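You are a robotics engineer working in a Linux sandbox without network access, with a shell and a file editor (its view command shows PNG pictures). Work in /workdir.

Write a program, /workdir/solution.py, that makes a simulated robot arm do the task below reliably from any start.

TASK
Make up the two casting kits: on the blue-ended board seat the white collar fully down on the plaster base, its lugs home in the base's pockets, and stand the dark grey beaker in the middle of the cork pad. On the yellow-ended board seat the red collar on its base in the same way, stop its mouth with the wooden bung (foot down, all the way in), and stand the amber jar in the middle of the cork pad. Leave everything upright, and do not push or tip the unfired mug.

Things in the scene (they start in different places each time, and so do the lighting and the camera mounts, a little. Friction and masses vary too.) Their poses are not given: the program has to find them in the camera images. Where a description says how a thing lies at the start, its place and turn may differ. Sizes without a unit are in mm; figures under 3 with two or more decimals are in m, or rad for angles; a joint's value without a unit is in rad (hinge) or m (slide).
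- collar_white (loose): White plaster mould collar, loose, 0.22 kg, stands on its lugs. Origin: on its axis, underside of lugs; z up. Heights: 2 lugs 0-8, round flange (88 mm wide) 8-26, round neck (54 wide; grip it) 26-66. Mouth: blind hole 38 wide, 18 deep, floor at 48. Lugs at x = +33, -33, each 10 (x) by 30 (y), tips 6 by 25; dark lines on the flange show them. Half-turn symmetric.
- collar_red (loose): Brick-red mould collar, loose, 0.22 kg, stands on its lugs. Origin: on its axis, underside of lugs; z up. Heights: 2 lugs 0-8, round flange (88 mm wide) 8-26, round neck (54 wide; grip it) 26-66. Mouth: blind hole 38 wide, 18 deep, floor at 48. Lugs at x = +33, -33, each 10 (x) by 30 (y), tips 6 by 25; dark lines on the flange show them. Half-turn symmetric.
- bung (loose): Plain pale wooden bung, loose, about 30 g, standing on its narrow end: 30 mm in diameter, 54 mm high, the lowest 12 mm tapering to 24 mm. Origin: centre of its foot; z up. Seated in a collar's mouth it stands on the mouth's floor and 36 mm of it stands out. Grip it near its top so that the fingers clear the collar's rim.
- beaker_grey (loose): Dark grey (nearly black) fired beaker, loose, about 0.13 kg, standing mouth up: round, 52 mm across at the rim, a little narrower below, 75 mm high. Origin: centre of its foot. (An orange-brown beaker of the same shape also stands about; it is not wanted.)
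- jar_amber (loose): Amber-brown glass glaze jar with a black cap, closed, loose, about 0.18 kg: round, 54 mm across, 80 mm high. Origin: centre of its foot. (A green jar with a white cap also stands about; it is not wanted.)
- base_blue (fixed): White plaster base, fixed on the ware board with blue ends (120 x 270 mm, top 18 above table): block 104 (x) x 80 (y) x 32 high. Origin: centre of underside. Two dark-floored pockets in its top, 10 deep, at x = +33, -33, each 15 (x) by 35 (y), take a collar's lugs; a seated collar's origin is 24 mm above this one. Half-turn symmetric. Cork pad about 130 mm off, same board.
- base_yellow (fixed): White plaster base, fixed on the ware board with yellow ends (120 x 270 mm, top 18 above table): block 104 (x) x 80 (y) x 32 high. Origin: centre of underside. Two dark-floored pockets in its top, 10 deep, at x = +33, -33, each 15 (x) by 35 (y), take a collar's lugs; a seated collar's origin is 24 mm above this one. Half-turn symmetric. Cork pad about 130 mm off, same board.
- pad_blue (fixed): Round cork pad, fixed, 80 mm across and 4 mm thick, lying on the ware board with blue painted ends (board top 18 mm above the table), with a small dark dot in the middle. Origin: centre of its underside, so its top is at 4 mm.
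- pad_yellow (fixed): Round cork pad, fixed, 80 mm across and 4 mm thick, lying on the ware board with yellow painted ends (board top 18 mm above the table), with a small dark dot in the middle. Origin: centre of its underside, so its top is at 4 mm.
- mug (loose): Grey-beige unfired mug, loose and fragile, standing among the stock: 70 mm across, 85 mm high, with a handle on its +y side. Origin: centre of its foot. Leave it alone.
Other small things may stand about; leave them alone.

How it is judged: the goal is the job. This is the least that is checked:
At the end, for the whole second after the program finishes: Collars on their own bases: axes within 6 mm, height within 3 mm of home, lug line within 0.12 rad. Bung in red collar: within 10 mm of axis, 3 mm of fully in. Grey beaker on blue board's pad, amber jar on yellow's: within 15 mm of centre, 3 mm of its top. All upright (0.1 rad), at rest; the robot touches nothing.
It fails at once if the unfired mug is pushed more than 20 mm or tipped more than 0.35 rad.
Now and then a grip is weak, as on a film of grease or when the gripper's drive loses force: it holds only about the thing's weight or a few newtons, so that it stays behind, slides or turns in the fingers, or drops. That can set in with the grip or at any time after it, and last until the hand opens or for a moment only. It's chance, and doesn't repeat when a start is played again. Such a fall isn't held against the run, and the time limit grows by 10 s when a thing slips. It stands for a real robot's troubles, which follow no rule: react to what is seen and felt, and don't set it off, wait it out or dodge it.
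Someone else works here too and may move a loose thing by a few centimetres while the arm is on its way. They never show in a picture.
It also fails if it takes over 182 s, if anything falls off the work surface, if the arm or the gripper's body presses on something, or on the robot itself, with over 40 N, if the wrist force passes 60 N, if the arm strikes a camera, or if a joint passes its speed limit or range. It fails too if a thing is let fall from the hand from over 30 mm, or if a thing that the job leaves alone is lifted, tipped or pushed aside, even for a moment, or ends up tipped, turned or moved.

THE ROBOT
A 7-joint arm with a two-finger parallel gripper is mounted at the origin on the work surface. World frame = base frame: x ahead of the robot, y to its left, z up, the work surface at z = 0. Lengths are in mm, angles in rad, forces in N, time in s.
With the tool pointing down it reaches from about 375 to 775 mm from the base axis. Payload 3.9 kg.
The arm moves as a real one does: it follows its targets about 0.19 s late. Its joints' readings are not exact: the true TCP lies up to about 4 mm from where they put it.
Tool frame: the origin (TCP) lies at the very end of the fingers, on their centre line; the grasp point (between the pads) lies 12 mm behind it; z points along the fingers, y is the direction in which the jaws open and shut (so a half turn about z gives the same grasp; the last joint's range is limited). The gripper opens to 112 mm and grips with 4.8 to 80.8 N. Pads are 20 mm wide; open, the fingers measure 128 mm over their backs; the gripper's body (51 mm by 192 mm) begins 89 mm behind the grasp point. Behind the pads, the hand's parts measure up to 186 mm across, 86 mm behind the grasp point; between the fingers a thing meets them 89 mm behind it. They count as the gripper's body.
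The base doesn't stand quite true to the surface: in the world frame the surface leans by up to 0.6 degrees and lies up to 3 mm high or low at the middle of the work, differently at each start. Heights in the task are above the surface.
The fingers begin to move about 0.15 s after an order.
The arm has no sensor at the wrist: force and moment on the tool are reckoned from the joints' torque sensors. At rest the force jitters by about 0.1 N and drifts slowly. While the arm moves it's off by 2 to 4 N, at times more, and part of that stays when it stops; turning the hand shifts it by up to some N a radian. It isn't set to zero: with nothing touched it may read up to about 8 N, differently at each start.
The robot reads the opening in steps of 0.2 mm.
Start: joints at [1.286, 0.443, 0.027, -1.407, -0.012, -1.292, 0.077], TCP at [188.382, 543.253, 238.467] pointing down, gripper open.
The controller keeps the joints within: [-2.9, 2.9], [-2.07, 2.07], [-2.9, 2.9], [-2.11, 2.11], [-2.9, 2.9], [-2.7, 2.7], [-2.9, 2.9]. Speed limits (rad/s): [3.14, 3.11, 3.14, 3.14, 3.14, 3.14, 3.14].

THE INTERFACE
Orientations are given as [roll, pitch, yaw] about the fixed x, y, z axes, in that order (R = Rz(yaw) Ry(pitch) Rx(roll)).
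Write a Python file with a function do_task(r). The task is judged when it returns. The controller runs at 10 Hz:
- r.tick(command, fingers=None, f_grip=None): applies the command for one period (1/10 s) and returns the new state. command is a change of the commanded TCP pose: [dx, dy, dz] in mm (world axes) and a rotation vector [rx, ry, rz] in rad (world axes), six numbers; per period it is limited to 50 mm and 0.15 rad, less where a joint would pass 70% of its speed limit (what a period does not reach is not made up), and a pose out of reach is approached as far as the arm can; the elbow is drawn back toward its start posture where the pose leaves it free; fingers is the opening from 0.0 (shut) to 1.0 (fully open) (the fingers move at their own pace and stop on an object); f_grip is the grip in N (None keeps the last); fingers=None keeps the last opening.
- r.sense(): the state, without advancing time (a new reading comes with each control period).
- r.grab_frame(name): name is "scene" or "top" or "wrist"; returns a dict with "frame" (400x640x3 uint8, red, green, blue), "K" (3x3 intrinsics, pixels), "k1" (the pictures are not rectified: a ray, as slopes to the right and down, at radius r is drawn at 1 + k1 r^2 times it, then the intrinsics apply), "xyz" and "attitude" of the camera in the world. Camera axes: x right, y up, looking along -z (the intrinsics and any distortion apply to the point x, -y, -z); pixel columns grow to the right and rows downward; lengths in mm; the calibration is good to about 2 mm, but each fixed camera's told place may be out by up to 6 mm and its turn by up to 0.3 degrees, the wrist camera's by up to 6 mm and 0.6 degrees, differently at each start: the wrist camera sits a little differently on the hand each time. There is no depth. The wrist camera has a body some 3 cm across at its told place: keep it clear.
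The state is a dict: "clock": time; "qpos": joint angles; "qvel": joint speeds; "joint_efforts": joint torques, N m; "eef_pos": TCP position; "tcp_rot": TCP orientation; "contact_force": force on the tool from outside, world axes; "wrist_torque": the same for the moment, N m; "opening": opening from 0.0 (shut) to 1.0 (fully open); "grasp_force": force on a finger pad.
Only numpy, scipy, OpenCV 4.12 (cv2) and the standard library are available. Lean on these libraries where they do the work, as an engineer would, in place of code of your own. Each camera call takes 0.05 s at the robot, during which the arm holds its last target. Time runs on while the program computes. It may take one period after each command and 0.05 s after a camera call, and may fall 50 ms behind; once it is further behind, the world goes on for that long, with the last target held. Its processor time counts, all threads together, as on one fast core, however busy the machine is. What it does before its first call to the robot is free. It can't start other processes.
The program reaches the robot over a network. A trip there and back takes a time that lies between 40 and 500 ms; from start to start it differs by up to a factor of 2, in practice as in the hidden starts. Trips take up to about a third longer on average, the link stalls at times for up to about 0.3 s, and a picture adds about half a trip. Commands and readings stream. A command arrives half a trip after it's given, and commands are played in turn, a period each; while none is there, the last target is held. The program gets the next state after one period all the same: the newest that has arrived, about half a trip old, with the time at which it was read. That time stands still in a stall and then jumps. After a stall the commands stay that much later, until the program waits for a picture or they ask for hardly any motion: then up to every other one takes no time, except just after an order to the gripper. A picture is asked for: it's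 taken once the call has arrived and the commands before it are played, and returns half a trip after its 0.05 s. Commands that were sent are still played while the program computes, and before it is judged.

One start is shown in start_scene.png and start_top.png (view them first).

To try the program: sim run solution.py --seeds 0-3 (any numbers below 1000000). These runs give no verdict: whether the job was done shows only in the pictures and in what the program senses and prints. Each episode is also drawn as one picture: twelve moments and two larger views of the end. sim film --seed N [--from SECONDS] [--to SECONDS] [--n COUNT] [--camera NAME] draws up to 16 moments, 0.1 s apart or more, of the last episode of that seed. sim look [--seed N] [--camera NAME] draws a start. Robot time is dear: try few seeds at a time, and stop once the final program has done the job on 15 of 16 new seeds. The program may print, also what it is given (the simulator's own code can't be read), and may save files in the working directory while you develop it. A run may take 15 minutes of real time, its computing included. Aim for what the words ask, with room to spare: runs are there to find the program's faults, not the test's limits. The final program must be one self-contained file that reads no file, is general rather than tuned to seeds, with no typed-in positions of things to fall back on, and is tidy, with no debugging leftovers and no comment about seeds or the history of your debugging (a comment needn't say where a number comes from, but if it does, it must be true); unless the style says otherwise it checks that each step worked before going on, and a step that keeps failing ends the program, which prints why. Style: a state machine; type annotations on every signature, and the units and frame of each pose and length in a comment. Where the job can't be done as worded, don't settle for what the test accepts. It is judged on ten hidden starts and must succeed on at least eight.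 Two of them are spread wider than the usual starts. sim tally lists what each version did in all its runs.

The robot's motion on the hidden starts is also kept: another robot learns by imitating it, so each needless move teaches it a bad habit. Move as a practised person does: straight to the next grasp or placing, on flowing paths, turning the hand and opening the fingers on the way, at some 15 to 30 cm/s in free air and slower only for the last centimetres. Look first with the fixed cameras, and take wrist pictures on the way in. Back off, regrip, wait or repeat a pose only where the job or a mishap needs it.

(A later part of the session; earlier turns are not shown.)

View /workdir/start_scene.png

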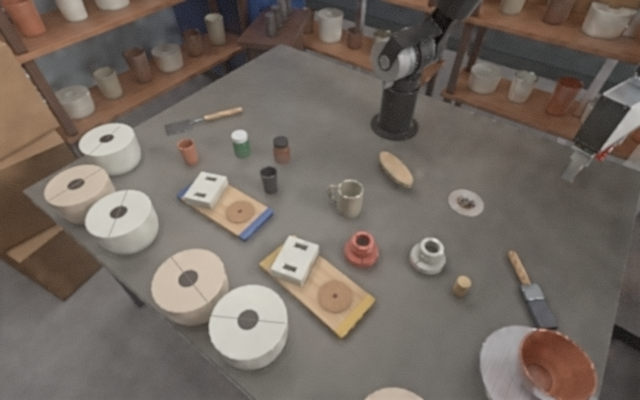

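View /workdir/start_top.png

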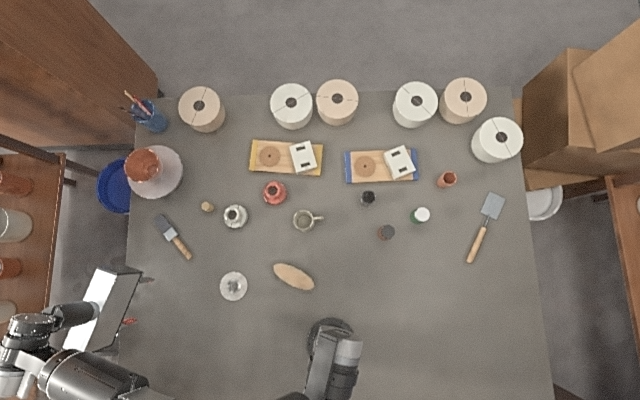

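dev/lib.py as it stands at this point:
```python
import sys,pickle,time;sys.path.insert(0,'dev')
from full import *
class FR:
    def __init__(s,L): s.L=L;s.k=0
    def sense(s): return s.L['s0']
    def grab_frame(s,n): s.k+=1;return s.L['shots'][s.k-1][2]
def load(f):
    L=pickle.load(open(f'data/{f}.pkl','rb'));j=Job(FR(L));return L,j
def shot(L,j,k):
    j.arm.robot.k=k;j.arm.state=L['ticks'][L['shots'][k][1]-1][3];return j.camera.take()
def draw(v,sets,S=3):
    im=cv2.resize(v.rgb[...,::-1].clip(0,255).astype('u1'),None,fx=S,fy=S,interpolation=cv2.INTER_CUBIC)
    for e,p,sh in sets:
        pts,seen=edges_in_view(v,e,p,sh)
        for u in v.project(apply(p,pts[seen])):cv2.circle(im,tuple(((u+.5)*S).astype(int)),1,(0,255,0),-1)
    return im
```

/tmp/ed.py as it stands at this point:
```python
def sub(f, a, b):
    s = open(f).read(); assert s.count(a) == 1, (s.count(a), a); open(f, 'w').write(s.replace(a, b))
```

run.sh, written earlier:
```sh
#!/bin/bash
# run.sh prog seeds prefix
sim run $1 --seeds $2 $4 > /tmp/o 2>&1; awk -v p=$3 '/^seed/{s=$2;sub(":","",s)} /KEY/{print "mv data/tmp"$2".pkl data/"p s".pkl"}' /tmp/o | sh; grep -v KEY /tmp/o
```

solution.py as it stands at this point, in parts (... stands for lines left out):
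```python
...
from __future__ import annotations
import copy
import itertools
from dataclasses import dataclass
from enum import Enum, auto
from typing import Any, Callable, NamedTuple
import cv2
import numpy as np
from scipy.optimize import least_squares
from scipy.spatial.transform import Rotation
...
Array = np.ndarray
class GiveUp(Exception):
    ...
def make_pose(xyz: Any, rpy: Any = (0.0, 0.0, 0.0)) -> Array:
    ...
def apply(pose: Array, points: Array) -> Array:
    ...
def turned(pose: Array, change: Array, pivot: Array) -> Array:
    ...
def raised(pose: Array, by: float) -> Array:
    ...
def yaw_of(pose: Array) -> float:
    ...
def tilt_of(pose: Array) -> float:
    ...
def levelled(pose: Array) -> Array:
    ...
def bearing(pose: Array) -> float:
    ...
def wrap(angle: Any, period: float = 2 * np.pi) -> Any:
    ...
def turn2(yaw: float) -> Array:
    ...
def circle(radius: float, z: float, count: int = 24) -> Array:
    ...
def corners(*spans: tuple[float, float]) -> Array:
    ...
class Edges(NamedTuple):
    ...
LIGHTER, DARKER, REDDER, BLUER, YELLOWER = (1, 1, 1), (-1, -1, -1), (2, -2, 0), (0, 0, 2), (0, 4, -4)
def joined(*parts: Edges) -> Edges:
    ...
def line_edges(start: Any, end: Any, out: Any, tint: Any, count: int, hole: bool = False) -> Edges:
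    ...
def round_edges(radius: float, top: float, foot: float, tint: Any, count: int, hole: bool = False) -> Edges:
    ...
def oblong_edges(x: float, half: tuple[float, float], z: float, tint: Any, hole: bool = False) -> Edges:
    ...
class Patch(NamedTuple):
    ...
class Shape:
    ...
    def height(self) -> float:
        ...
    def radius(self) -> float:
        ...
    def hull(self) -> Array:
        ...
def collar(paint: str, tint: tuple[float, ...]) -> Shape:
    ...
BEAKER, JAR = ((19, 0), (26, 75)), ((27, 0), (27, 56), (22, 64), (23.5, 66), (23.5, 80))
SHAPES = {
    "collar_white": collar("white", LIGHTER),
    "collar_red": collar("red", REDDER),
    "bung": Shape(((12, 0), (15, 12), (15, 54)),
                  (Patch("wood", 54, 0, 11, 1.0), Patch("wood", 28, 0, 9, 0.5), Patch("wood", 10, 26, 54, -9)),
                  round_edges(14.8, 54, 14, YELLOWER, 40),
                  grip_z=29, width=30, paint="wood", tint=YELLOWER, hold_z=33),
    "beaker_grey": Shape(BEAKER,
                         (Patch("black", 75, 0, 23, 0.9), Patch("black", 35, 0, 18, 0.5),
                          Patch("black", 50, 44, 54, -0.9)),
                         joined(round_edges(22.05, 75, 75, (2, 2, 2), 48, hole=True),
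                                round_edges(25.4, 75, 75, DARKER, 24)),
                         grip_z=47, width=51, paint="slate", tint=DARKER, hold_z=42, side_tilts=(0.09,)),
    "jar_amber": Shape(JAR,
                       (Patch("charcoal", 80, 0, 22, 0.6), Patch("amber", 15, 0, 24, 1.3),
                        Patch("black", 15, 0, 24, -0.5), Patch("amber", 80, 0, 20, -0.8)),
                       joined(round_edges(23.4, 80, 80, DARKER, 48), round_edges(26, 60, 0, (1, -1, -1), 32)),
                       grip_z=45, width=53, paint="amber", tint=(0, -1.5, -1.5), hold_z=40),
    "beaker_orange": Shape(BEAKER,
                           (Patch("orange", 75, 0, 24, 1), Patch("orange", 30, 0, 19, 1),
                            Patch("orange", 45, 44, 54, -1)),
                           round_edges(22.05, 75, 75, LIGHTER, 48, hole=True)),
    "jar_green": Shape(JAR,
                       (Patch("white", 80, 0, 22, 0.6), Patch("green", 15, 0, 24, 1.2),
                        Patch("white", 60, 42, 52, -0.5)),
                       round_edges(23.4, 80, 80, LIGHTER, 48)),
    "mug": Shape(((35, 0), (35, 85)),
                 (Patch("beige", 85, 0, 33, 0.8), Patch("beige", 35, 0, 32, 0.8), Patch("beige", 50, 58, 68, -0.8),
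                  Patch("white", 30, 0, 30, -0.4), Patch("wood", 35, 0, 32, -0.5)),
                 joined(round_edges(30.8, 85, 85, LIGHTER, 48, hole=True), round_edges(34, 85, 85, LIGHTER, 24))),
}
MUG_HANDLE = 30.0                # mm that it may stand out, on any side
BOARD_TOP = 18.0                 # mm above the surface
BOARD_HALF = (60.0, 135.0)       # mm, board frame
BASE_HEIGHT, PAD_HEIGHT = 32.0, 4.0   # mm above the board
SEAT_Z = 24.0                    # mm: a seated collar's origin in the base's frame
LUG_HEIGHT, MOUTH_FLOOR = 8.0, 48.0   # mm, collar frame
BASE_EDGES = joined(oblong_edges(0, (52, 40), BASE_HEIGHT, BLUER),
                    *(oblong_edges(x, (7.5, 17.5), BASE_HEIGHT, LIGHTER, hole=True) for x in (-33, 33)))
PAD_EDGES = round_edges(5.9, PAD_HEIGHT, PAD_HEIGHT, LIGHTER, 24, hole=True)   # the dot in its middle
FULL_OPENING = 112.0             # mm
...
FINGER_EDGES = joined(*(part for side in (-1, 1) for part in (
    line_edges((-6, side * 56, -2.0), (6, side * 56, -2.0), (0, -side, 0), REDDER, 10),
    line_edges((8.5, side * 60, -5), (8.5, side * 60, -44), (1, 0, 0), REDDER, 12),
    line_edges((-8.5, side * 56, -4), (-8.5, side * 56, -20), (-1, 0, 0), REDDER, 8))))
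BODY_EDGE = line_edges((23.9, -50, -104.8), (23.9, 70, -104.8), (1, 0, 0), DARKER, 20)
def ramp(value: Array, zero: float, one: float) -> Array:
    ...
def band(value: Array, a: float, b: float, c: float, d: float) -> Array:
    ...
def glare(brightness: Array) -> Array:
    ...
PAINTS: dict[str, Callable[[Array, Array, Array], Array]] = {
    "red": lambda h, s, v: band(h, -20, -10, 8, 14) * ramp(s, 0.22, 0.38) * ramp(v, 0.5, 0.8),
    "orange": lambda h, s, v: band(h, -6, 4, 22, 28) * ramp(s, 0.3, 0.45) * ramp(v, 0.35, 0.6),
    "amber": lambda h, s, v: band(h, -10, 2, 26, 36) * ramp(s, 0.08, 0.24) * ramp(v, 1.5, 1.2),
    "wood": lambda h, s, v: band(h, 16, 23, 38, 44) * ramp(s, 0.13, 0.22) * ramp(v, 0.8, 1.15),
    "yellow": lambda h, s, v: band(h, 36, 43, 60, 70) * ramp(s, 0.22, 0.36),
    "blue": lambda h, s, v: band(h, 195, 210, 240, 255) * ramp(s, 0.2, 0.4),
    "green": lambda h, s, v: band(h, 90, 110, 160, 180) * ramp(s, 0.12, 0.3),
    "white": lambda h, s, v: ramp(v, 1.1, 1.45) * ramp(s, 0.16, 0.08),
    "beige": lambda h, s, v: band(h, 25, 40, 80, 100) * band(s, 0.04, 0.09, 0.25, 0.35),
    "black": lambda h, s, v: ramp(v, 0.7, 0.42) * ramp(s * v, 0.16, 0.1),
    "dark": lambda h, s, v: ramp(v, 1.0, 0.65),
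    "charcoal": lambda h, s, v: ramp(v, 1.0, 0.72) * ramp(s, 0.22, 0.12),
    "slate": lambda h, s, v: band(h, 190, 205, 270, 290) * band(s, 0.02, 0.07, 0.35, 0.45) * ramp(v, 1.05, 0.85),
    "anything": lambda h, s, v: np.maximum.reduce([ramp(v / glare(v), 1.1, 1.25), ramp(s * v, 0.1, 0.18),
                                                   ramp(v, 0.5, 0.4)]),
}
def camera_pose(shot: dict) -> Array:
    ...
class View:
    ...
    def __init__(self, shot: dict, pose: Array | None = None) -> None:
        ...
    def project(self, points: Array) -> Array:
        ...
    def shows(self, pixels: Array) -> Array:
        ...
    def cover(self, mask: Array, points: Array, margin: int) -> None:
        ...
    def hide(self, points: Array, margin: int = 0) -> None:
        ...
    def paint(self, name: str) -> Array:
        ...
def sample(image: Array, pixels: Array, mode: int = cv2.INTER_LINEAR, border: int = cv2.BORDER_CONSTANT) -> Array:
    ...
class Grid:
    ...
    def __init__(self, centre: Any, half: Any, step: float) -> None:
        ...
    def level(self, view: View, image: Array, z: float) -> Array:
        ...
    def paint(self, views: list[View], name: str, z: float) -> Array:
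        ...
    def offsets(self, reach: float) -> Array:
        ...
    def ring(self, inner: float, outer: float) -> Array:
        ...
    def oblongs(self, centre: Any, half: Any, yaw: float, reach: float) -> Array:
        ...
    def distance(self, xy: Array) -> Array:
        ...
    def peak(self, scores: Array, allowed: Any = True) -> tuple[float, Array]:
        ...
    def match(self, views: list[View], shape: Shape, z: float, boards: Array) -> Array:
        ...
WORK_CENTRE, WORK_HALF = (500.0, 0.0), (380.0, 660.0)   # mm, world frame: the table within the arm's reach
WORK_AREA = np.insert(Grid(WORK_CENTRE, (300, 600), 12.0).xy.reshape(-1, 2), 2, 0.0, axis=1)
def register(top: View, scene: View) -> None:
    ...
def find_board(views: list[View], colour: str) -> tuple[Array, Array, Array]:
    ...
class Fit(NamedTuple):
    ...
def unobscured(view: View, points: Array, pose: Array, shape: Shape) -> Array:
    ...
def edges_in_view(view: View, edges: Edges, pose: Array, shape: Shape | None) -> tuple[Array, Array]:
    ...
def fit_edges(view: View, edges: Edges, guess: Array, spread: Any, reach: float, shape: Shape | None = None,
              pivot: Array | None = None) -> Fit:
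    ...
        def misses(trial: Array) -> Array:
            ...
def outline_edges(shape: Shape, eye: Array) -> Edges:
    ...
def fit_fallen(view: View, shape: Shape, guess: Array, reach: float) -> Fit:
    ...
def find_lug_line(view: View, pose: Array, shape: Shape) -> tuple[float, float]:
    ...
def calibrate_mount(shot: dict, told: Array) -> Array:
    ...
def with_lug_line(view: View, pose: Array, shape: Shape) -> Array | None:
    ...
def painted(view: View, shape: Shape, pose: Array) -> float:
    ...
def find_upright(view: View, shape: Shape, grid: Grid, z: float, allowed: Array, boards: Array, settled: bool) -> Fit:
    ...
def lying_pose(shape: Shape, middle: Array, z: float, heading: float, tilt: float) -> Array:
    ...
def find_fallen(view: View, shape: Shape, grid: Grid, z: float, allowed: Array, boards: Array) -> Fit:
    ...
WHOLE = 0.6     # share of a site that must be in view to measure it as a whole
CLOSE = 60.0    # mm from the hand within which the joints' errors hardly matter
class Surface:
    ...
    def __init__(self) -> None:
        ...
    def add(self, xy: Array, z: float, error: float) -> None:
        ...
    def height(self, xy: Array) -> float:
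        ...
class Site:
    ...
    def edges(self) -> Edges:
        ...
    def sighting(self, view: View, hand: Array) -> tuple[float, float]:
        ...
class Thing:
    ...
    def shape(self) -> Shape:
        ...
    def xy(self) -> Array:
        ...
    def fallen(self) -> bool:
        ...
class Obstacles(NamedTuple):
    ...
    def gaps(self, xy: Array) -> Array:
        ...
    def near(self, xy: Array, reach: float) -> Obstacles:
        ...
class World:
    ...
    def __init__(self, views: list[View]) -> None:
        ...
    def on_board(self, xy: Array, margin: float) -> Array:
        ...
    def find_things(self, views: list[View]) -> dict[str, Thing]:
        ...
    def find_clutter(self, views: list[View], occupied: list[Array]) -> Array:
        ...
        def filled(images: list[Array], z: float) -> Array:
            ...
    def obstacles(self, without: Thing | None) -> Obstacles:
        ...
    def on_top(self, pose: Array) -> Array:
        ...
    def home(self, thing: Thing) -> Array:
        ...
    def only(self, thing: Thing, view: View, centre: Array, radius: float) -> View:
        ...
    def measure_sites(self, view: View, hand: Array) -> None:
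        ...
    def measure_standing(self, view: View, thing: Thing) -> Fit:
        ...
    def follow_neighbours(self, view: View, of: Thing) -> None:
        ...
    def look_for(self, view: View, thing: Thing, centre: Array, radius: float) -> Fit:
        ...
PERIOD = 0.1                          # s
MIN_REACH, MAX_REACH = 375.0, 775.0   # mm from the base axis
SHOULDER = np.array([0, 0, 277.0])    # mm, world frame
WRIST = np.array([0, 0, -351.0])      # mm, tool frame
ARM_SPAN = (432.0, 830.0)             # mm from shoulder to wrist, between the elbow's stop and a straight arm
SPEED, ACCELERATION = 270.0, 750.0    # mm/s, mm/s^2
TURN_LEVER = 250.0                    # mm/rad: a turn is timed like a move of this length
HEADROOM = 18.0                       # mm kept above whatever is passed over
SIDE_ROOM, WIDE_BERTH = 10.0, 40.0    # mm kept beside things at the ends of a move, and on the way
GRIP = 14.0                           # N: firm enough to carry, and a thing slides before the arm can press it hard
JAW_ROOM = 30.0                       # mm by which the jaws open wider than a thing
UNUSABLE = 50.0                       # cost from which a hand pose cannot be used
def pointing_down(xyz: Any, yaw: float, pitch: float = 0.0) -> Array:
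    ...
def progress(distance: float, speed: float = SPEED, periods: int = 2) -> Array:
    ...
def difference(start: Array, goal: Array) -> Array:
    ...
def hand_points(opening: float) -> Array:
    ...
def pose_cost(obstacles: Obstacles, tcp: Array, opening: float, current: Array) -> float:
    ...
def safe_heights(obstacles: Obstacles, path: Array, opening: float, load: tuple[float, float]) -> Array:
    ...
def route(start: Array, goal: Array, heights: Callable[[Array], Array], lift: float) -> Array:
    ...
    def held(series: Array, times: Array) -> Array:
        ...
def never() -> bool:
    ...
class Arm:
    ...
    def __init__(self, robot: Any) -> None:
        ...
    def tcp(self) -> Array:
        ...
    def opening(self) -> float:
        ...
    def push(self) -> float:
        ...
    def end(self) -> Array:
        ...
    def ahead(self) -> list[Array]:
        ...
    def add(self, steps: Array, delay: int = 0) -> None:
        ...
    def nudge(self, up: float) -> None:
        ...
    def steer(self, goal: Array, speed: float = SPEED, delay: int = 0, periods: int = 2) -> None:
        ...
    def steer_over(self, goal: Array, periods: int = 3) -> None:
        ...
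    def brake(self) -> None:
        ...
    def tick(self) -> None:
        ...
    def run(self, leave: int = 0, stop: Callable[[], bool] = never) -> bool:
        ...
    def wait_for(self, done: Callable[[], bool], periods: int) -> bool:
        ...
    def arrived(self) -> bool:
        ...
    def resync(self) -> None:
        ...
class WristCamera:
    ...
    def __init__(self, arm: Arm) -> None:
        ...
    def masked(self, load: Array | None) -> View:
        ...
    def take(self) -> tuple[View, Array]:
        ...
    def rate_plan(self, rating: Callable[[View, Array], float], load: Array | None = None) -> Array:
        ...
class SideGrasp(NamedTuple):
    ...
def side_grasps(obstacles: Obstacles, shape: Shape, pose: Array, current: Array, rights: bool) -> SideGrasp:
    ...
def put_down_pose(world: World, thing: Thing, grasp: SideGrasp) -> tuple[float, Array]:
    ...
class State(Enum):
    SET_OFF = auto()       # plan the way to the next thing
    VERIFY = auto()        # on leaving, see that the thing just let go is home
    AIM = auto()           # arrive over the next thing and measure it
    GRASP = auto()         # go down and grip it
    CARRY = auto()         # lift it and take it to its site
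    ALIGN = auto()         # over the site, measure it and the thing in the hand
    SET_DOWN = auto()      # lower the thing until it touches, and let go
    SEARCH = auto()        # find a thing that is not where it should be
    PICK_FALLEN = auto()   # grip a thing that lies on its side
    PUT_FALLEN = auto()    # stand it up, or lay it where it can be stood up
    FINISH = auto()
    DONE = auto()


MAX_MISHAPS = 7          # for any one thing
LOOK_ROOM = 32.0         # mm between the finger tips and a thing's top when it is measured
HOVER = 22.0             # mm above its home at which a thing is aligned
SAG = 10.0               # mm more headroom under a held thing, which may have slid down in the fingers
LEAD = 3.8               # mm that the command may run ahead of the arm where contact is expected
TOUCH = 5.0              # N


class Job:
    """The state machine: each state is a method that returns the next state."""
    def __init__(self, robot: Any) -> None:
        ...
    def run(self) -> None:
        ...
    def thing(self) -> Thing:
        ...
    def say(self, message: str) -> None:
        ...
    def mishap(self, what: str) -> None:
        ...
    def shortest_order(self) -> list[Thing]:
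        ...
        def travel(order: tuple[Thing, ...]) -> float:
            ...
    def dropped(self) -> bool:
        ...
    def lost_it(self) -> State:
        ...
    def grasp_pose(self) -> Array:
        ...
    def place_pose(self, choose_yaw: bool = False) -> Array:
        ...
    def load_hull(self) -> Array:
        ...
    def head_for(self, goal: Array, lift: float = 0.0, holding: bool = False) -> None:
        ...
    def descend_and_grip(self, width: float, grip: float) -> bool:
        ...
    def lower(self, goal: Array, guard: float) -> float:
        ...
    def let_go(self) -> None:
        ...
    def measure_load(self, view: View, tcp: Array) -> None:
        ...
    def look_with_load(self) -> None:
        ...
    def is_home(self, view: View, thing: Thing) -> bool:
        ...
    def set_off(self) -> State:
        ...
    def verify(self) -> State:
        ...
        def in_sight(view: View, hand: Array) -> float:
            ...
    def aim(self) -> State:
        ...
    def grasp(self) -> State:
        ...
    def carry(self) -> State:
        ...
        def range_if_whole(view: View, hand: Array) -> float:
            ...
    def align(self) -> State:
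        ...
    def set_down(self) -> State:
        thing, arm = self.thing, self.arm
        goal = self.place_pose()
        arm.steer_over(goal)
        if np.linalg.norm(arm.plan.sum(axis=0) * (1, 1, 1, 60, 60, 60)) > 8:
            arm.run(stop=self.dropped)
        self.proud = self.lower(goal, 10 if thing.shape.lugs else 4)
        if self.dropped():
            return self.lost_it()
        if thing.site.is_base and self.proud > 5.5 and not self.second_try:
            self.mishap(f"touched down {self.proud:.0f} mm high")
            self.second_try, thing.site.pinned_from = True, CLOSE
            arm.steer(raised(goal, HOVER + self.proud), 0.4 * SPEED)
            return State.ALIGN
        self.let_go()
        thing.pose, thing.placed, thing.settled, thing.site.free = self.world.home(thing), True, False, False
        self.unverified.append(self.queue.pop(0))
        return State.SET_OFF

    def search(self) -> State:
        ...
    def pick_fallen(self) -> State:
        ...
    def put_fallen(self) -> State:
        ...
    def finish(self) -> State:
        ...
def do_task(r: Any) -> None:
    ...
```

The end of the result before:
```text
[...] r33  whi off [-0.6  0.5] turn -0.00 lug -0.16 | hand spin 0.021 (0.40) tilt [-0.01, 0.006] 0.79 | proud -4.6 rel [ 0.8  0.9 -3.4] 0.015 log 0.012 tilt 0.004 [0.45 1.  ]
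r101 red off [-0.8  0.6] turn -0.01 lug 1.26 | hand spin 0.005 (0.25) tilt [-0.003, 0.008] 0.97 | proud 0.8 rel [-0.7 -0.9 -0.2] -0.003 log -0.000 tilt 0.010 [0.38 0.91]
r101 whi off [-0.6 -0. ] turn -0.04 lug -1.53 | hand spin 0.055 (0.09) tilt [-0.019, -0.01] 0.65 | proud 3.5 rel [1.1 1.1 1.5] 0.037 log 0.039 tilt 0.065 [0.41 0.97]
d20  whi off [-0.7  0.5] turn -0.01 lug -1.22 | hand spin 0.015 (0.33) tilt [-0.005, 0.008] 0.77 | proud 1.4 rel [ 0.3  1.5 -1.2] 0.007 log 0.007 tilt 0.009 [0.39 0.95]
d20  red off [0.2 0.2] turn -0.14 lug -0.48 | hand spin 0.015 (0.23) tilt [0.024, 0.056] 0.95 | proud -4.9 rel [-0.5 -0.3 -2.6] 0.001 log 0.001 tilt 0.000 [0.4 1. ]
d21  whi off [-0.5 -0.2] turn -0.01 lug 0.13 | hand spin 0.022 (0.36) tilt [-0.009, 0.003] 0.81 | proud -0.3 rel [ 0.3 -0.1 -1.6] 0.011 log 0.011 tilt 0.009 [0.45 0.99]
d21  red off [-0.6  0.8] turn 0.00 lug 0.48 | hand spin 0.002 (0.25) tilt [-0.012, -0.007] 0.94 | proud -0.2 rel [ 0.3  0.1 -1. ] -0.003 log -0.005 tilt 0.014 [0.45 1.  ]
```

```bash
cd /workdir && cat > dev/t26.py <<'EOF'
from lib import *
import full,glob
full.DEBUG=lambda *a:None
R=[]
for f in('r3','r4','r5','r6','r16','r17','r18','r19','r22','r31','r33','r101','d20','d21'):
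    L,j=load(f);N=L['notes'];name=None
    tg=[make_pose(L['s0']['eef_pos'],L['s0']['tcp_rot'])]
    for c,*_ in L['ticks']:tg.append(turned(tg[-1],c,tg[-1][:3,3]))
    rd=[tg[0]]+[make_pose(t[3]['eef_pos'],t[3]['tcp_rot']) for t in L['ticks']]
    def pic(i):
        k=max(k for k,s in enumerate(L['shots']) if s[1]<=i and s[0]=='wrist');return shot(L,j,k)
    t=None
    for n,(i,a) in enumerate(N):
        if a[0]=='aim':name=a[1];am=(i,a)
        if not name or not name.startswith('collar'):continue
        sh=SHAPES[name]
        if a[0]=='in_hand':ih=a[1];ii=i
        if a[0]=='touch':t=a;ti=i
        if a[0]=='verify' and t and abs(t[1])<6:
            m=max(m for m in range(ii,ti) if rd[m][2,3]>t[2][2]+2.5);d=difference(tg[m],rd[m]);Rt=tg[m][:3,:3].T
            v,tcp=pic(i);c=fit_edges(v,sh.edges,make_pose(t[2]-[0,0,ih[2]]),(3,3,3,.003,.003,1e-4),7,sh);cp=with_lug_line(v,c.pose,sh)
            b=min(j.world.bases.values(),key=lambda b:np.linalg.norm(b.pose[:2,3]-t[2][:2])).pose.copy();b[:3,3]=cp[:3,3]-[0,0,24]
            v.hide(apply(cp,sh.hull),2);bf=fit_edges(v,BASE_EDGES,b,(6,6,.01,.002,.002,.08),8)
            rel=Rt@(cp[:3,3]-bf.pose[:3,3]);tr=Rt@d[:3];hv=pic(ii)[1];mv=Rt@(rd[m][:3,3]-hv[:3,3])
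            print(f.ljust(4),name[7:10],'track(world)',d[:2].round(1),'(tool)',tr[:2].round(1),'rot',(Rt@d[3:]).round(3).tolist(),'| rel(tool)',rel[:2].round(1),'resid',(rel-tr)[:2].round(1),'yaw %.3f'%wrap(yaw_of(cp)-yaw_of(bf.pose),np.pi),'ih',ih.round(1),'moved',mv.round(0));t=None
            R.append(np.r_[rel[:2],tr[:2],(rel-tr)[:2]])
print(np.mean(R,0),np.std(R,0))
EOF
python3 dev/t26.py
```

```text
r3   whi track(world) [-0.4  0.4] (tool) [-0.4 -0.3] rot [0.0, -0.002, 0.0] | rel(tool) [ 0.8 -0.3] resid [1.2 0.1] yaw -0.007 ih [ 0.4  0.7 37.7] moved [ 4. 13. 27.]
r3   red track(world) [0.3 0. ] (tool) [ 0.3 -0. ] rot [-0.001, 0.002, -0.001] | rel(tool) [-0.7 -0.5] resid [-1.1 -0.5] yaw 0.006 ih [ 0.   0.6 37.9] moved [ 15. -15.  24.]
r4   red track(world) [0.1 0.3] (tool) [-0.  -0.3] rot [-0.0, 0.001, 0.0] | rel(tool) [-0.5 -1.4] resid [-0.4 -1. ] yaw 0.008 ih [-0.9 -0.2 37.4] moved [12.  4. 29.]
r4   whi track(world) [0.2 0.3] (tool) [ 0.2 -0.3] rot [-0.0, 0.001, 0.0] | rel(tool) [ 0.4 -0.6] resid [ 0.2 -0.3] yaw 0.007 ih [-0.6 -0.3 38.1] moved [ 9. -7. 36.]
r5   red track(world) [0.4 0.4] (tool) [ 0.6 -0.2] rot [-0.0, 0.002, 0.0] | rel(tool) [-0.4 -0.6] resid [-0.9 -0.4] yaw 0.004 ih [-0.1  0.3 37.9] moved [-1.  1. 37.]
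r5   whi track(world) [0.2 0.3] (tool) [-0.2 -0.3] rot [-0.0, 0.001, 0.0] | rel(tool) [-0.7 -0.3] resid [-0.5 -0.1] yaw -0.019 ih [-1.5  0.3 38.2] moved [  3. -13.  25.]
r6   red track(world) [0.1 0.3] (tool) [-0.2 -0.3] rot [-0.0, 0.001, 0.0] | rel(tool) [-0.4 -0.8] resid [-0.2 -0.5] yaw -0.002 ih [ 0.   0.7 37.5] moved [12.  6. 29.]
r6   whi track(world) [-0.4  0.2] (tool) [-0.2 -0.4] rot [0.0, 0.0, -0.0] | rel(tool) [-1.7 -0.4] resid [-1.6 -0. ] yaw -0.003 ih [ 0.3  0.8 37.8] moved [20. -6. 41.]
r16  red track(world) [0.2 0.3] (tool) [0.4 0.1] rot [-0.0, 0.001, 0.0] | rel(tool) [-1.4  0.6] resid [-1.8  0.5] yaw 0.006 ih [ 0.3  0.4 38.2] moved [12. 13. 29.]
r16  whi track(world) [-0.1  0.3] (tool) [-0.3 -0.1] rot [-0.001, 0.0, 0.0] | rel(tool) [-0.7 -0.3] resid [-0.4 -0.2] yaw 0.016 ih [-0.2  0.4 38.1] moved [13.  4. 25.]
r17  red track(world) [0.2 0.3] (tool) [ 0.1 -0.3] rot [-0.0, 0.001, 0.0] | rel(tool) [ 0.1 -1. ] resid [-0.  -0.7] yaw 0.006 ih [-0.2  0.9 38.1] moved [18.  6. 29.]
r17  whi track(world) [-0.9 -0.2] (tool) [-0.4 -0.8] rot [0.001, -0.0, -0.0] | rel(tool) [-0.9  0.5] resid [-0.5  1.3] yaw -0.012 ih [-0.2  0.6 38. ] moved [ 3.  1. 33.]
r18  whi track(world) [-0.2  0.4] (tool) [-0.4  0.1] rot [-0.002, 0.001, 0.0] | rel(tool) [ 0.1 -0.7] resid [ 0.5 -0.8] yaw 0.005 ih [ 0.3  0.6 37.9] moved [ 7. -9. 25.]
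r18  red track(world) [0.1 0.3] (tool) [0.3 0.1] rot [0.0, 0.001, -0.0] | rel(tool) [0.1 0.1] resid [-0.1  0.1] yaw -0.016 ih [ 0.   0.4 38. ] moved [23. -0. 39.]
r19  whi track(world) [0.1 0.4] (tool) [-0.3 -0.3] rot [-0.0, 0.001, -0.0] | rel(tool) [-1.7 -1.5] resid [-1.4 -1.3] yaw -0.003 ih [ 0.9  0.7 35.8] moved [ -7. -25.  31.]
r19  red track(world) [0.4 0.4] (tool) [-0.  -0.6] rot [0.0, 0.002, 0.0] | rel(tool) [ 2.8 -0.4] resid [2.9 0.2] yaw -0.026 ih [ 0.4  0.7 37.8] moved [-3.  0. 36.]
r22  whi track(world) [-0.7  0.4] (tool) [-0.5  0.6] rot [-0.005, -0.0, 0.0] | rel(tool) [-0.1 -1.2] resid [ 0.4 -1.7] yaw -0.035 ih [-1.5  0.9 37.5] moved [ -5. -14.  24.]
r22  red track(world) [0.2 0.3] (tool) [ 0.2 -0.4] rot [0.0, 0.001, 0.0] | rel(tool) [0.9 0.7] resid [0.7 1. ] yaw 0.008 ih [-0.1  0.6 37.7] moved [  7. -17.  28.]
r31  whi track(world) [-0.3  0.4] (tool) [-0.1 -0.5] rot [0.001, -0.001, -0.0] | rel(tool) [ 0.3 -0.6] resid [ 0.4 -0.1] yaw 0.007 ih [-1.   0.6 37.9] moved [ 2. 12. 28.]
r31  red track(world) [-0.6  0.2] (tool) [ 0.1 -0.7] rot [0.001, 0.001, -0.0] | rel(tool) [-1.1  0. ] resid [-1.1  0.7] yaw 0.009 ih [ 1.   0.4 37.5] moved [-8. 16. 23.]
r33  red track(world) [0.1 0.2] (tool) [ 0.  -0.2] rot [-0.001, 0.001, 0.0] | rel(tool) [ 0.  -1.1] resid [-0.  -0.9] yaw -0.018 ih [-0.1  0.6 38. ] moved [ 0. -5. 40.]
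r33  whi track(world) [0.2 0.3] (tool) [ 0.1 -0.3] rot [-0.0, 0.001, 0.0] | rel(tool) [ 1.4 -0.9] resid [ 1.4 -0.6] yaw 0.018 ih [-0.1  0.6 38. ] moved [-1. -4. 43.]
r101 red track(world) [-0.4  0.1] (tool) [-0.1 -0.4] rot [0.001, 0.0, -0.0] | rel(tool) [-1.  -0.4] resid [-1.   0.1] yaw -0.004 ih [-0.4  0.3 38.2] moved [-1.  0. 47.]
r101 whi track(world) [-0.6  0.5] (tool) [-0.5  0.5] rot [-0.004, -0.0, 0.0] | rel(tool) [-1.2 -1.1] resid [-0.7 -1.6] yaw 0.038 ih [-0.5  0.5 38. ] moved [ 3.  3. 47.]
d20  whi track(world) [0.2 0.3] (tool) [-0.3 -0.2] rot [-0.0, 0.001, 0.0] | rel(tool) [-1.  -0.8] resid [-0.7 -0.5] yaw 0.007 ih [ 0.1  0.5 37.6] moved [-3. -8. 32.]
d20  red track(world) [0.2 0.3] (tool) [-0.1 -0.3] rot [-0.0, 0.001, 0.0] | rel(tool) [0.1 0.7] resid [0.2 1. ] yaw 0.000 ih [ 1.   0.4 37.3] moved [-12. -22.  36.]
d21  whi track(world) [0.3 0.3] (tool) [ 0.4 -0.1] rot [-0.0, 0.002, 0.0] | rel(tool) [0.5 0.2] resid [0.1 0.3] yaw 0.010 ih [-0.3  0.4 37.4] moved [-6. 14. 38.]
d21  red track(world) [0.2 0.3] (tool) [ 0.3 -0.2] rot [-0.0, 0.001, -0.0] | rel(tool) [0.5 0.1] resid [0.2 0.3] yaw -0.002 ih [ 0.5  0.5 37.7] moved [-9. 17. 42.]
[-0.2  -0.43 -0.04 -0.22 -0.16 -0.21] [0.98 0.6  0.29 0.3  0.96 0.74]
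```

```bash
cd /workdir && cat > dev/t27.py <<'EOF'
from lib import *
import full,glob
full.DEBUG=lambda *a:None
C=[]
for f in('r3','r4','r5','r6','r16','r17','r18','r19','r22','r31','r33','r101','d20','d21'):
    L,j=load(f);N=L['notes'];name=None
    rd=[None]+[make_pose(t[3]['eef_pos'],t[3]['tcp_rot']) for t in L['ticks']]
    def pic(i):
        k=max(k for k,s in enumerate(L['shots']) if s[1]<=i and s[0]=='wrist');return shot(L,j,k)
    t=None
    for n,(i,a) in enumerate(N):
        if a[0]=='aim':name=a[1];am=(i,a)
        if not name or not name.startswith('collar'):continue
        sh=SHAPES[name]
        if a[0]=='grasp':gi=i
        if a[0]=='in_hand':ih=a[1];ii=i
        if a[0]=='touch':t=a;ti=i
        if a[0]=='verify' and t and abs(t[1])<6:
            m=max(m for m in range(ii,ti) if rd[m][2,3]>t[2][2]+2.5)
            va,ta=pic(am[0]);p0=with_lug_line(va,make_pose(am[1][3]),sh);H=np.linalg.inv(rd[gi])@p0;H[:3,3]=ih
            b=min(j.world.bases.values(),key=lambda b:np.linalg.norm(b.pose[:2,3]-t[2][:2])).pose.copy();b[:3,3]=t[2]-[0,0,ih[2]+24]
            C.append(dict(f=f,name=name,H=H,hover=pic(ii),ver=pic(i),pre=rd[m],touch=rd[ti],b=b,proud=t[1],mount=difference(j.camera.told,j.camera.mount)))
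pickle.dump(C,open('data/seat.pkl','wb'))
EOF
python3 dev/t27.py; cat > dev/t28.py <<'EOF'
from lib import *
C=pickle.load(open('data/seat.pkl','rb'))
S=1e-4
for c in C:
    sh=SHAPES[c['name']];v,tcp=copy.deepcopy(c['ver']);Rt=c['pre'][:3,:3].T
    g=c['touch']@c['H'];ft=fit_edges(v,sh.edges,g,(3,3,3,.003,.003,S),7,sh);ft=fit_edges(v,sh.edges,ft.pose,(3,3,3,.1,.1,S),2,sh);cp=with_lug_line(v,ft.pose,sh)
    v.hide(apply(cp,sh.hull),2);bf=fit_edges(v,BASE_EDGES,c['b'],(6,6,4,.002,.002,.08),8)
    rel=np.linalg.inv(bf.pose)@cp;c['rel']=rel
    v,tcp=copy.deepcopy(c['hover']);e=tcp@c['H'];fr=fit_edges(v,sh.edges,e,(1.5,1.5,3,.1,.1,S),4,sh);v.hide(apply(e,sh.hull),3)
    b2=fit_edges(v,BASE_EDGES,c['b'],(6,6,4,.002,.002,.08),12)
    r2=np.linalg.inv(b2.pose)@c['pre']@np.linalg.inv(tcp)@fr.pose
    print(c['f'].ljust(4),c['name'][7:10],'%5.1f'%c['proud'],'ver',(rel[:3,3]-[0,0,24]).round(1),'axis',rel[:2,2].round(3).tolist(),'%.3f'%wrap(yaw_of(rel),np.pi),'%.2f'%ft.support,'| free pred',r2[:2,3].round(1),r2[:2,2].round(3).tolist(),'%.3f'%wrap(yaw_of(r2),np.pi),'dz c %.1f b %.1f'%(fr.pose[2,3]-e[2,3],b2.pose[2,3]-c['b'][2,3]))
EOF
python3 dev/t28.py
```

```text
r3   whi   0.3 ver [ 0.7  0.6 -1.8] axis [-0.02, -0.008] -0.010 0.87 | free pred [-0.  -0.2] [-0.012, 0.013] -0.002 dz c -0.7 b 0.5
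r3   red  -1.0 ver [-1.7  0.  -3.5] axis [0.001, 0.001] 0.011 0.96 | free pred [ 0.2 -0.1] [-0.007, 0.0] 0.004 dz c -1.4 b 0.3
r4   red  -0.2 ver [-0.1  1.4 -2.4] axis [0.005, 0.005] 0.012 0.98 | free pred [0.1 0.4] [-0.001, 0.003] 0.001 dz c -1.0 b 0.9
r4   whi  -2.0 ver [ 0.1  1.1 -2.6] axis [-0.006, -0.012] 0.001 0.94 | free pred [0.8 0.2] [-0.017, 0.0] -0.002 dz c -1.0 b 1.1
r5   red   1.1 ver [-1.   0.3 -0.1] axis [0.008, -0.007] -0.001 0.98 | free pred [-0.1  0.6] [-0.002, -0.01] 0.001 dz c -2.0 b -1.0
r5   whi  -1.1 ver [-0.1  1.2 -3.1] axis [-0.002, 0.0] -0.022 0.84 | free pred [ 1.2 -0.4] [-0.02, 0.023] -0.001 dz c -2.1 b 1.7
r6   red   0.3 ver [ 0.1  1.2 -0.5] axis [0.004, -0.003] -0.002 0.96 | free pred [0.6 0.8] [-0.011, -0.003] -0.000 dz c -1.4 b -0.9
r6   whi   0.7 ver [-1.1 -1.   0.2] axis [0.001, -0.007] -0.006 0.88 | free pred [-0.4  0.3] [-0.002, -0.006] 0.002 dz c -0.3 b -0.9
r16  red   0.4 ver [-0.  -2.  -0.5] axis [0.001, 0.007] 0.008 0.98 | free pred [ 0.5 -0.1] [-0.004, 0.004] 0.003 dz c -0.1 b 0.7
r16  whi   0.5 ver [-0.4  0.7 -0.9] axis [0.001, 0.009] 0.020 0.82 | free pred [-0.3 -0.4] [0.001, 0.017] -0.001 dz c -0.4 b -0.7
r17  red  -0.2 ver [-0.8  1.4 -2.9] axis [0.001, -0.008] -0.002 0.99 | free pred [-0.1  0.6] [-0.006, -0.003] -0.000 dz c -1.8 b -0.5
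r17  whi   3.8 ver [ 0.3 -0.8 -1. ] axis [0.006, -0.011] -0.018 0.83 | free pred [-2.2 -4.5] [0.023, 0.036] -0.002 dz c -4.8 b -4.6
r18  whi   0.1 ver [ 0.9 -0.1  0.1] axis [-0.01, 0.005] 0.007 0.86 | free pred [0.2 0.5] [-0.002, 0.014] -0.015 dz c -0.3 b 0.0
r18  red  -0.2 ver [ 0.5  0.  -1.3] axis [-0.01, -0.003] -0.015 1.00 | free pred [-0.3  0.5] [0.009, 0.005] -0.001 dz c 1.5 b 0.1
r19  whi   2.5 ver [-0.   2.8 -0.3] axis [0.039, -0.018] -0.010 0.74 | free pred [0.5 1. ] [-0.008, 0.007] -0.011 dz c -1.2 b -1.8
r19  red   2.5 ver [ 1.7 -2.4 -1.4] axis [-0.049, 0.018] -0.025 0.96 | free pred [0.8 0.3] [-0.007, 0.001] -0.001 dz c -0.7 b -4.1
r22  whi   0.6 ver [ 0.9  0.3 -2.5] axis [0.005, 0.02] -0.038 0.83 | free pred [-0.3  0.9] [0.004, 0.004] 0.002 dz c -1.2 b 1.2
r22  red  -1.7 ver [ 0.3 -1.1 -1.3] axis [-0.001, 0.004] 0.012 0.98 | free pred [ 0.2 -0.5] [-0.002, 0.014] 0.002 dz c -1.3 b 3.0
r31  whi   1.3 ver [0.4 0.8 0.5] axis [-0.022, -0.005] 0.005 0.93 | free pred [0.5 0. ] [-0.022, 0.005] 0.005 dz c -1.1 b -0.3
r31  red   1.0 ver [ 0.  -1.3 -1.1] axis [-0.011, 0.0] 0.013 1.00 | free pred [-0.1  0.3] [-0.009, -0.01] 0.001 dz c -1.1 b 0.2
r33  red  -1.8 ver [-0.4  1.3 -1.3] axis [0.01, -0.005] -0.019 0.98 | free pred [-0.1  0.3] [-0.005, -0.001] -0.003 dz c -1.9 b 0.2
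r33  whi  -4.6 ver [ 0.9  1.1 -4. ] axis [-0.005, -0.002] 0.013 0.86 | free pred [ 0.6 -0.5] [-0.007, 0.011] 0.000 dz c -0.0 b 2.5
r101 red   0.8 ver [-0.9 -1.5 -1. ] axis [-0.001, 0.009] 0.001 0.97 | free pred [-0.3  0.1] [-0.005, -0.008] -0.000 dz c -1.1 b -0.6
r101 whi   3.5 ver [1.7 1.4 1.7] axis [-0.063, -0.008] 0.034 0.78 | free pred [-1.4  1.8] [0.019, -0.011] 0.000 dz c -2.1 b -3.9
d20  whi   1.4 ver [ 0.6  1.4 -0.9] axis [-0.007, 0.007] 0.012 0.83 | free pred [-0.1  1.5] [0.001, 0.01] 0.006 dz c -0.8 b -1.5
d20  red   1.4 ver [ 1.   1.6 -1.6] axis [-0.01, 0.019] 0.019 0.49 | free pred [-0.3  1.3] [0.005, 0.008] -0.800 dz c -1.0 b -1.4
d20  red  -4.9 ver [-1.1 -0.  -3.8] axis [0.006, -0.003] -0.000 0.99 | free pred [-0.  -1.2] [0.001, 0.005] 0.004 dz c -0.0 b 2.0
d21  whi  -0.3 ver [-0.3 -0.2 -1.5] axis [0.011, 0.004] 0.013 0.76 | free pred [ 1.  -0.2] [-0.006, 0.008] -0.002 dz c 0.9 b 0.2
d21  red  -0.2 ver [-0.1 -0.5 -1.3] axis [0.007, 0.014] 0.005 0.98 | free pred [-0.  -0.4] [-0.001, 0.013] -0.000 dz c -0.6 b 0.0
```

```bash
cd /workdir && cp solution.py dev/sol_v1.py && cp dev/p2.py dev/p2.v1 && cp dev/p1.py dev/p1.v1 && cat > /tmp/e9.py <<'EOF'
import sys,re; sys.path.insert(0,'/tmp')
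from ed import sub
p1,p2='dev/p1.py','dev/p2.py'
sub(p2,'''        self.proud = self.lower(goal, 10 if thing.shape.lugs else 4)
''','''        if thing.shape.lugs:   # the lugs have little play: look once more just before they enter
            arm.steer(raised(goal, LAST_LOOK), 0.3 * SPEED, periods=4)
            if not arm.run(stop=self.dropped):
                return self.lost_it()
            arm.nudge(-1.0)
            arm.tick()
            thing.site.pinned_from = CLOSE
            self.look_with_load()
            goal = self.place_pose()
            arm.steer_over(goal, periods=2)
        self.proud = self.lower(goal, 7 if thing.shape.lugs else 4)
''')
sub(p2,"SAG = 10.0 ","LAST_LOOK = 14.0         # mm above its home at which a collar is aligned once more\nSAG = 10.0 ")
EOF
python3 /tmp/e9.py; cat > dev/only.py <<'EOF'

_so = Job.shortest_order
Job.shortest_order = lambda s: [t for t in _so(s) if t.shape.lugs]
EOF
cat dev/p1.py dev/p2.py dev/tail.py > dev/full.py; cat dev/full.py dev/only.py > dev/fullc.py; for s in 19 101 17 22 24-27; do dev/run.sh dev/fullc.py $s k | grep -v -e 'site False' -e drawn -e ' run$' -e neighbour -e printed -e ' aim ' -e ' grasp '; done
```

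```text
seed 19: ran (24.25 s, 0.44 s of it while the program computed)
  peaks (forces smoothed over 0.04 s; joint_speed as a share of its limit): {'wrist_N': 27.17, 'joint_speed': 0.26}
      4.5 s  collar_white is 6 mm from where it was expected and not in full view
             site True True 148.79 [ 669.37 -205.02   20.4 ] -0.168 [1.   0.99]
      7.3 s  collar_white slipped out of the fingers
             site True True 147.596 [ 669.09 -204.32   20.61] -0.163 [1.   0.98]
             load 0.258 0.007 [0.72 0.8 ]
             in_hand [ 0.4   0.58 36.68] False [0.72 0.77]
             site True False 19.64 [ 670.9  -204.73   20.58] -0.161 [0.36 0.94]
             load 0.164 0.003 [0.72 0.68]
             in_hand [ 0.31  0.7  36.68] False [0.72 0.67]
             site True False 2.719 [ 670.01 -205.3    18.07] -0.169 [0.38 0.77]
             touch -0.997 [ 670.82 -204.69   78.88] [-0.61 -2.57  6.36] 1.304 19
             verify [ 0.39  0.96 -1.03] 0.004 [0.84 0.76]
     14.0 s  collar_white is home
             load 0.08 0.001 [0.72 0.95]
             in_hand [ 0.43  0.64 37.93] False [0.72 0.95]
             site True False 20.854 [584.76 240.49  18.8 ] 0.361 [0.19 1.  ]
             load -0.073 0.0 [0.73 0.94]
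             in_hand [ 0.45  0.64 37.93] False [0.72 0.96]
             site True False 2.888 [585.07 237.    18.27] 0.352 [0.34 0.96]
             touch 2.576 [585.55 238.57  83.16] [-2.98 -2.69  6.68] 0.21 15
             verify [ 1.36 -0.44  2.5 ] -0.011 [0.84 0.96]
     22.4 s  collar_red is home
     22.9 s  both kits are made up
seed 101: ran (23.43 s, 0.43 s of it while the program computed)
  peaks (forces smoothed over 0.04 s; joint_speed as a share of its limit): {'wrist_N': 20.98, 'joint_speed': 0.24}
             load 0.924 0.003 [0.71 0.95]
             in_hand [ 0.41  0.4  35.94] False [0.71 0.92]
             site True False 15.073 [621.99 194.4   17.05] -0.141 [0.49 1.  ]
             load 1.143 0.0 [0.71 0.94]
             in_hand [ 0.38  0.39 35.94] False [0.71 0.95]
             site True False 2.513 [622.54 196.54  16.24] -0.139 [0.29 0.95]
             touch 1.286 [622.15 196.91  78.07] [ 1.63 -2.7   5.85] -1.356 22
             verify [-0.46 -0.47 -0.41] -0.02 [0.84 0.96]
     11.7 s  collar_red is home
             load 0.283 0.009 [0.72 0.72]
             in_hand [-0.33  0.44 38.04] False [0.72 0.69]
             site True False 18.121 [ 651.75 -301.44   19.5 ] 0.014 [0.47 1.  ]
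             load 0.537 0.006 [0.72 0.83]
             in_hand [-0.34  0.49 38.04] False [0.72 0.82]
             site True False 1.071 [ 651.68 -301.58   19.46] 0.016 [0.3  0.98]
             touch 5.696 [ 651.87 -301.73   86.59] [  4.2  -11.02   6.64] -1.414 8
     18.8 s  collar_white touched down 6 mm high
             load 1.043 0.009 [0.72 0.81]
             in_hand [-0.13  0.54 38.04] False [0.72 0.77]
             site True False 1.949 [ 651.69 -301.73   19.54] 0.014 [0.3  0.98]
             load 0.512 0.007 [0.72 0.78]
             in_hand [-0.09  0.5  38.04] False [0.72 0.76]
             site True False 1.566 [ 651.69 -301.82   19.74] 0.014 [0.29 1.  ]
             touch 5.123 [ 652.42 -301.91   86.34] [ 4.29 -9.99  3.76] -2.806 11
             verify [ 0.11  0.98 -0.33] 0.007 [0.85 0.81]
     21.6 s  collar_white is home
     22.0 s  both kits are made up
seed 17: ran (18.57 s, 0.49 s of it while the program computed)
  peaks (forces smoothed over 0.04 s; joint_speed as a share of its limit): {'wrist_N': 27.58, 'joint_speed': 0.21}
             load 0.23 0.002 [0.69 0.95]
             in_hand [-0.28  0.52 37.89] False [0.69 0.91]
             site True False 12.602 [653.18   1.78  20.58] -0.222 [0.42 1.  ]
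             load -0.05 0.001 [0.69 0.96]
             in_hand [-0.29  0.51 37.89] False [0.69 0.97]
             site True False 1.518 [653.26   1.25  20.19] -0.217 [0.27 1.  ]
             touch -0.501 [653.31   2.08  81.39] [0.92 0.37 7.5 ] -5.641 18
             verify [ 0.12  0.   -1.1 ] 0.001 [0.93 0.98]
      9.7 s  collar_red is home
             load 1.026 0.009 [0.69 0.82]
             in_hand [-0.43  0.85 37.53] False [0.69 0.79]
             site True False 20.324 [621.71 304.14  22.29] -0.353 [0.46 0.97]
             load 0.702 0.009 [0.69 0.87]
             in_hand [-0.39  0.75 37.53] False [0.69 0.81]
             site True False 0.236 [622.05 304.49  22.8 ] -0.348 [0.31 0.87]
             touch 2.713 [620.32 304.05  85.9 ] [-1.19 -0.83  1.98] -2.948 13
             verify [ 0.39 -0.31 -0.14] -0.008 [0.84 0.88]
     16.8 s  collar_white is home
     17.2 s  both kits are made up
seed 22: ran (20.82 s, 0.46 s of it while the program computed)
  peaks (forces smoothed over 0.04 s; joint_speed as a share of its limit): {'wrist_N': 13.34, 'joint_speed': 0.39}
             load 1.907 0.003 [0.72 0.73]
             in_hand [-0.04  0.96 35.55] False [0.72 0.74]
             site True False 16.916 [ 665.87 -218.49   20.21] 0.031 [0.28 0.91]
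             load 7.135 0.035 [0.7 0.9]
      8.7 s  collar_white has shifted in the fingers
             in_hand [-4.82  0.13 42.69] False [0.7 0.9]
             site True False 2.935 [ 667.47 -218.25   19.28] 0.032 [0.36 0.91]
             touch -5.555 [ 668.68 -221.42   80.58] [1.9  1.33 0.88] -5.64 19
             verify [ 0.81 -0.63 -6.27] -0.003 [0.87 0.83]
     11.6 s  collar_white is home
             load 3.353 0.003 [0.72 0.89]
             in_hand [ 0.21  0.8  37.74] False [0.72 0.77]
             site True False 16.221 [669.69 233.75  17.72] 0.434 [0.39 0.93]
             load 3.436 0.002 [0.72 0.9 ]
             in_hand [ 0.17  0.85 37.75] False [0.72 0.78]
             site True False 1.157 [669.76 234.09  17.66] 0.42 [0.26 0.97]
             touch -0.659 [669.86 235.15  79.03] [-2.43  0.49  2.55] -6.022 19
             verify [-0.34  0.67 -3.18] 0.005 [0.85 0.96]
     19.1 s  collar_red is home
     19.4 s  both kits are made up
seed 24: ran (19.31 s, 0.51 s of it while the program computed)
  peaks (forces smoothed over 0.04 s; joint_speed as a share of its limit): {'wrist_N': 17.72, 'joint_speed': 0.31}; upsets: ['collar_white was moved 35 mm at 2.0 s']
             load 0.122 0.016 [0.59 0.7 ]
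             in_hand [-2.07  0.6  37.62] False [0.59 0.62]
             site True False 12.489 [679.83 -37.76  18.91] 0.371 [0.49 1.  ]
             load -0.524 0.017 [0.59 0.7 ]
             in_hand [-2.04  0.69 37.62] False [0.59 0.55]
             site True False 3.262 [680.27 -40.07  19.57] 0.367 [0.3  0.95]
             touch 3.339 [681.32 -41.02  84.28] [ 1.71  0.92 11.83] -1.181 10
             verify [ 1.42 -2.06  2.13] -0.034 [0.88 0.83]
      9.6 s  collar_white is home
             load 2.028 0.001 [0.67 0.97]
             in_hand [ 1.37  0.7  37.78] True [0.65 0.9 ]
             site True False 19.826 [630.86 144.42  21.33] -0.344 [0.51 1.  ]
             load 1.954 0.001 [0.67 0.96]
             in_hand [ 1.39  0.75 37.78] False [0.66 0.87]
             site True False 1.451 [631.86 143.41  21.35] -0.344 [0.25 0.92]
             touch 1.722 [630.49 144.62  83.92] [-0.28 -0.27  5.37] -0.457 15
             verify [-1.09  0.36 -1.04] 0.006 [0.85 0.98]
     17.6 s  collar_red is home
     17.9 s  both kits are made up
seed 25: ran (20.35 s, 0.53 s of it while the program computed)
  peaks (forces smoothed over 0.04 s; joint_speed as a share of its limit): {'wrist_N': 10.71, 'joint_speed': 0.27}
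             load 1.257 0.001 [0.73 0.96]
             in_hand [-0.15  0.57 37.83] False [0.73 0.92]
             site True False 15.382 [ 663.24 -249.24   18.98] 0.01 [0.47 0.96]
             load 1.086 0.001 [0.73 0.94]
             in_hand [-0.19  0.6  37.83] False [0.73 0.94]
             site True False 1.513 [ 663.4  -249.57   19.79] 0.006 [0.3  0.78]
             touch -0.912 [ 664.33 -249.21   80.1 ] [0.42 0.08 5.3 ] -2.28 18
             verify [ 0.75  0.97 -2.84] -0.013 [0.86 0.98]
     10.7 s  collar_red is home
             load -0.157 0.005 [0.73 0.85]
             in_hand [ 0.41  0.46 37.87] False [0.73 0.77]
             site True False 18.549 [686.97 213.2   18.1 ] -0.143 [0.45 0.97]
             load 0.079 0.005 [0.73 0.9 ]
             in_hand [ 0.32  0.49 37.87] False [0.73 0.83]
             site True False 1.933 [687.26 213.03  17.14] -0.143 [0.26 0.97]
             touch -0.398 [687.48 213.84  79.39] [-0.35 -0.71  4.5 ] -2.201 18
             verify [-0.26  0.63 -1.03] -0.004 [0.84 0.87]
     18.6 s  collar_white is home
     19.0 s  both kits are made up
seed 26: ran (22.77 s, 0.53 s of it while the program computed)
  peaks (forces smoothed over 0.04 s; joint_speed as a share of its limit): {'wrist_N': 19.15, 'joint_speed': 0.37}
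             load 0.306 0.001 [0.72 0.95]
             in_hand [-0.42  0.69 36.99] False [0.72 0.95]
             site True False 16.642 [ 658.24 -227.98   28.07] 0.26 [0.19 0.96]
             load 0.506 0.001 [0.72 0.97]
             in_hand [-0.39  0.68 36.99] False [0.72 0.96]
             site True False 2.536 [ 659.09 -228.61   22.92] 0.255 [0.3  0.86]
             touch -6.437 [ 658.81 -227.48   78.83] [-0.16 -0.24  2.45] -3.825 25
             verify [-1.38 -1.6  -6.84] -0.019 [0.88 0.99]
     11.4 s  collar_red is home
             load -0.576 0.006 [0.73 0.82]
             in_hand [ 1.17  0.78 35.6 ] False [0.73 0.8 ]
             site True False 19.388 [528.    77.    19.29] 0.436 [0. 0.]
     16.5 s  collar_white hides its place
             load 0.935 0.003 [0.73 0.62]
             in_hand [ 1.    0.78 35.6 ] False [0.73 0.59]
             site True True 88.181 [533.34  79.6   16.36] 0.43 [1.   0.92]
             load -0.583 0.008 [0.73 0.71]
             in_hand [ 1.08  0.86 35.6 ] False [0.73 0.68]
             site True False 20.067 [534.38  75.5   15.33] 0.427 [0.56 0.98]
             load -0.699 0.006 [0.73 0.75]
             in_hand [ 1.09  0.84 35.6 ] False [0.73 0.67]
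             site True False 2.53 [534.42  75.52  15.01] 0.43 [0.32 0.94]
             touch 1.638 [535.27  76.44  78.62] [-0.7  -0.83  3.47] -2.718 15
             verify [ 1.54  0.84 -1.18] -0.029 [0.84 0.71]
     21.1 s  collar_white is home
     21.4 s  both kits are made up
seed 27: ran (18.56 s, 0.51 s of it while the program computed)
  peaks (forces smoothed over 0.04 s; joint_speed as a share of its limit): {'wrist_N': 26.78, 'joint_speed': 0.3}; upsets: ['collar_white was moved 32 mm at 2.8 s']
             load 1.122 0.001 [0.71 0.94]
             in_hand [-0.79  0.32 37.89] False [0.7  0.93]
             site True False 17.228 [678.12 207.75  23.65] -0.096 [0.43 0.92]
             load 0.783 0.001 [0.69 0.93]
             in_hand [-0.77  0.43 37.89] False [0.7  0.95]
             site True False 1.567 [679.64 207.32  23.9 ] -0.095 [0.25 0.89]
             touch -0.414 [680.51 207.98  84.05] [-7.28 -1.16 25.22] -1.537 17
             verify [ 0.4   0.18 -0.93] 0.014 [0.88 0.98]
      9.1 s  collar_red is home
             load 1.34 0.019 [0.71 0.68]
             in_hand [ 3.3   0.37 38.84] False [0.72 0.61]
             site True False 19.189 [ 660.36 -140.23   22.38] 0.263 [0.49 0.97]
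             load 1.954 0.008 [0.71 0.77]
             in_hand [ 3.19  0.54 38.85] False [0.71 0.74]
             site True False 1.405 [ 661.65 -145.14   21.95] 0.259 [0.39 0.9 ]
             touch 3.144 [ 661.98 -144.32   88.04] [-10.03   1.73   8.75] -2.344 12
             verify [2.55 0.87 0.21] 0.002 [0.83 0.89]
     16.9 s  collar_white is home
     17.2 s  both kits are made up
```

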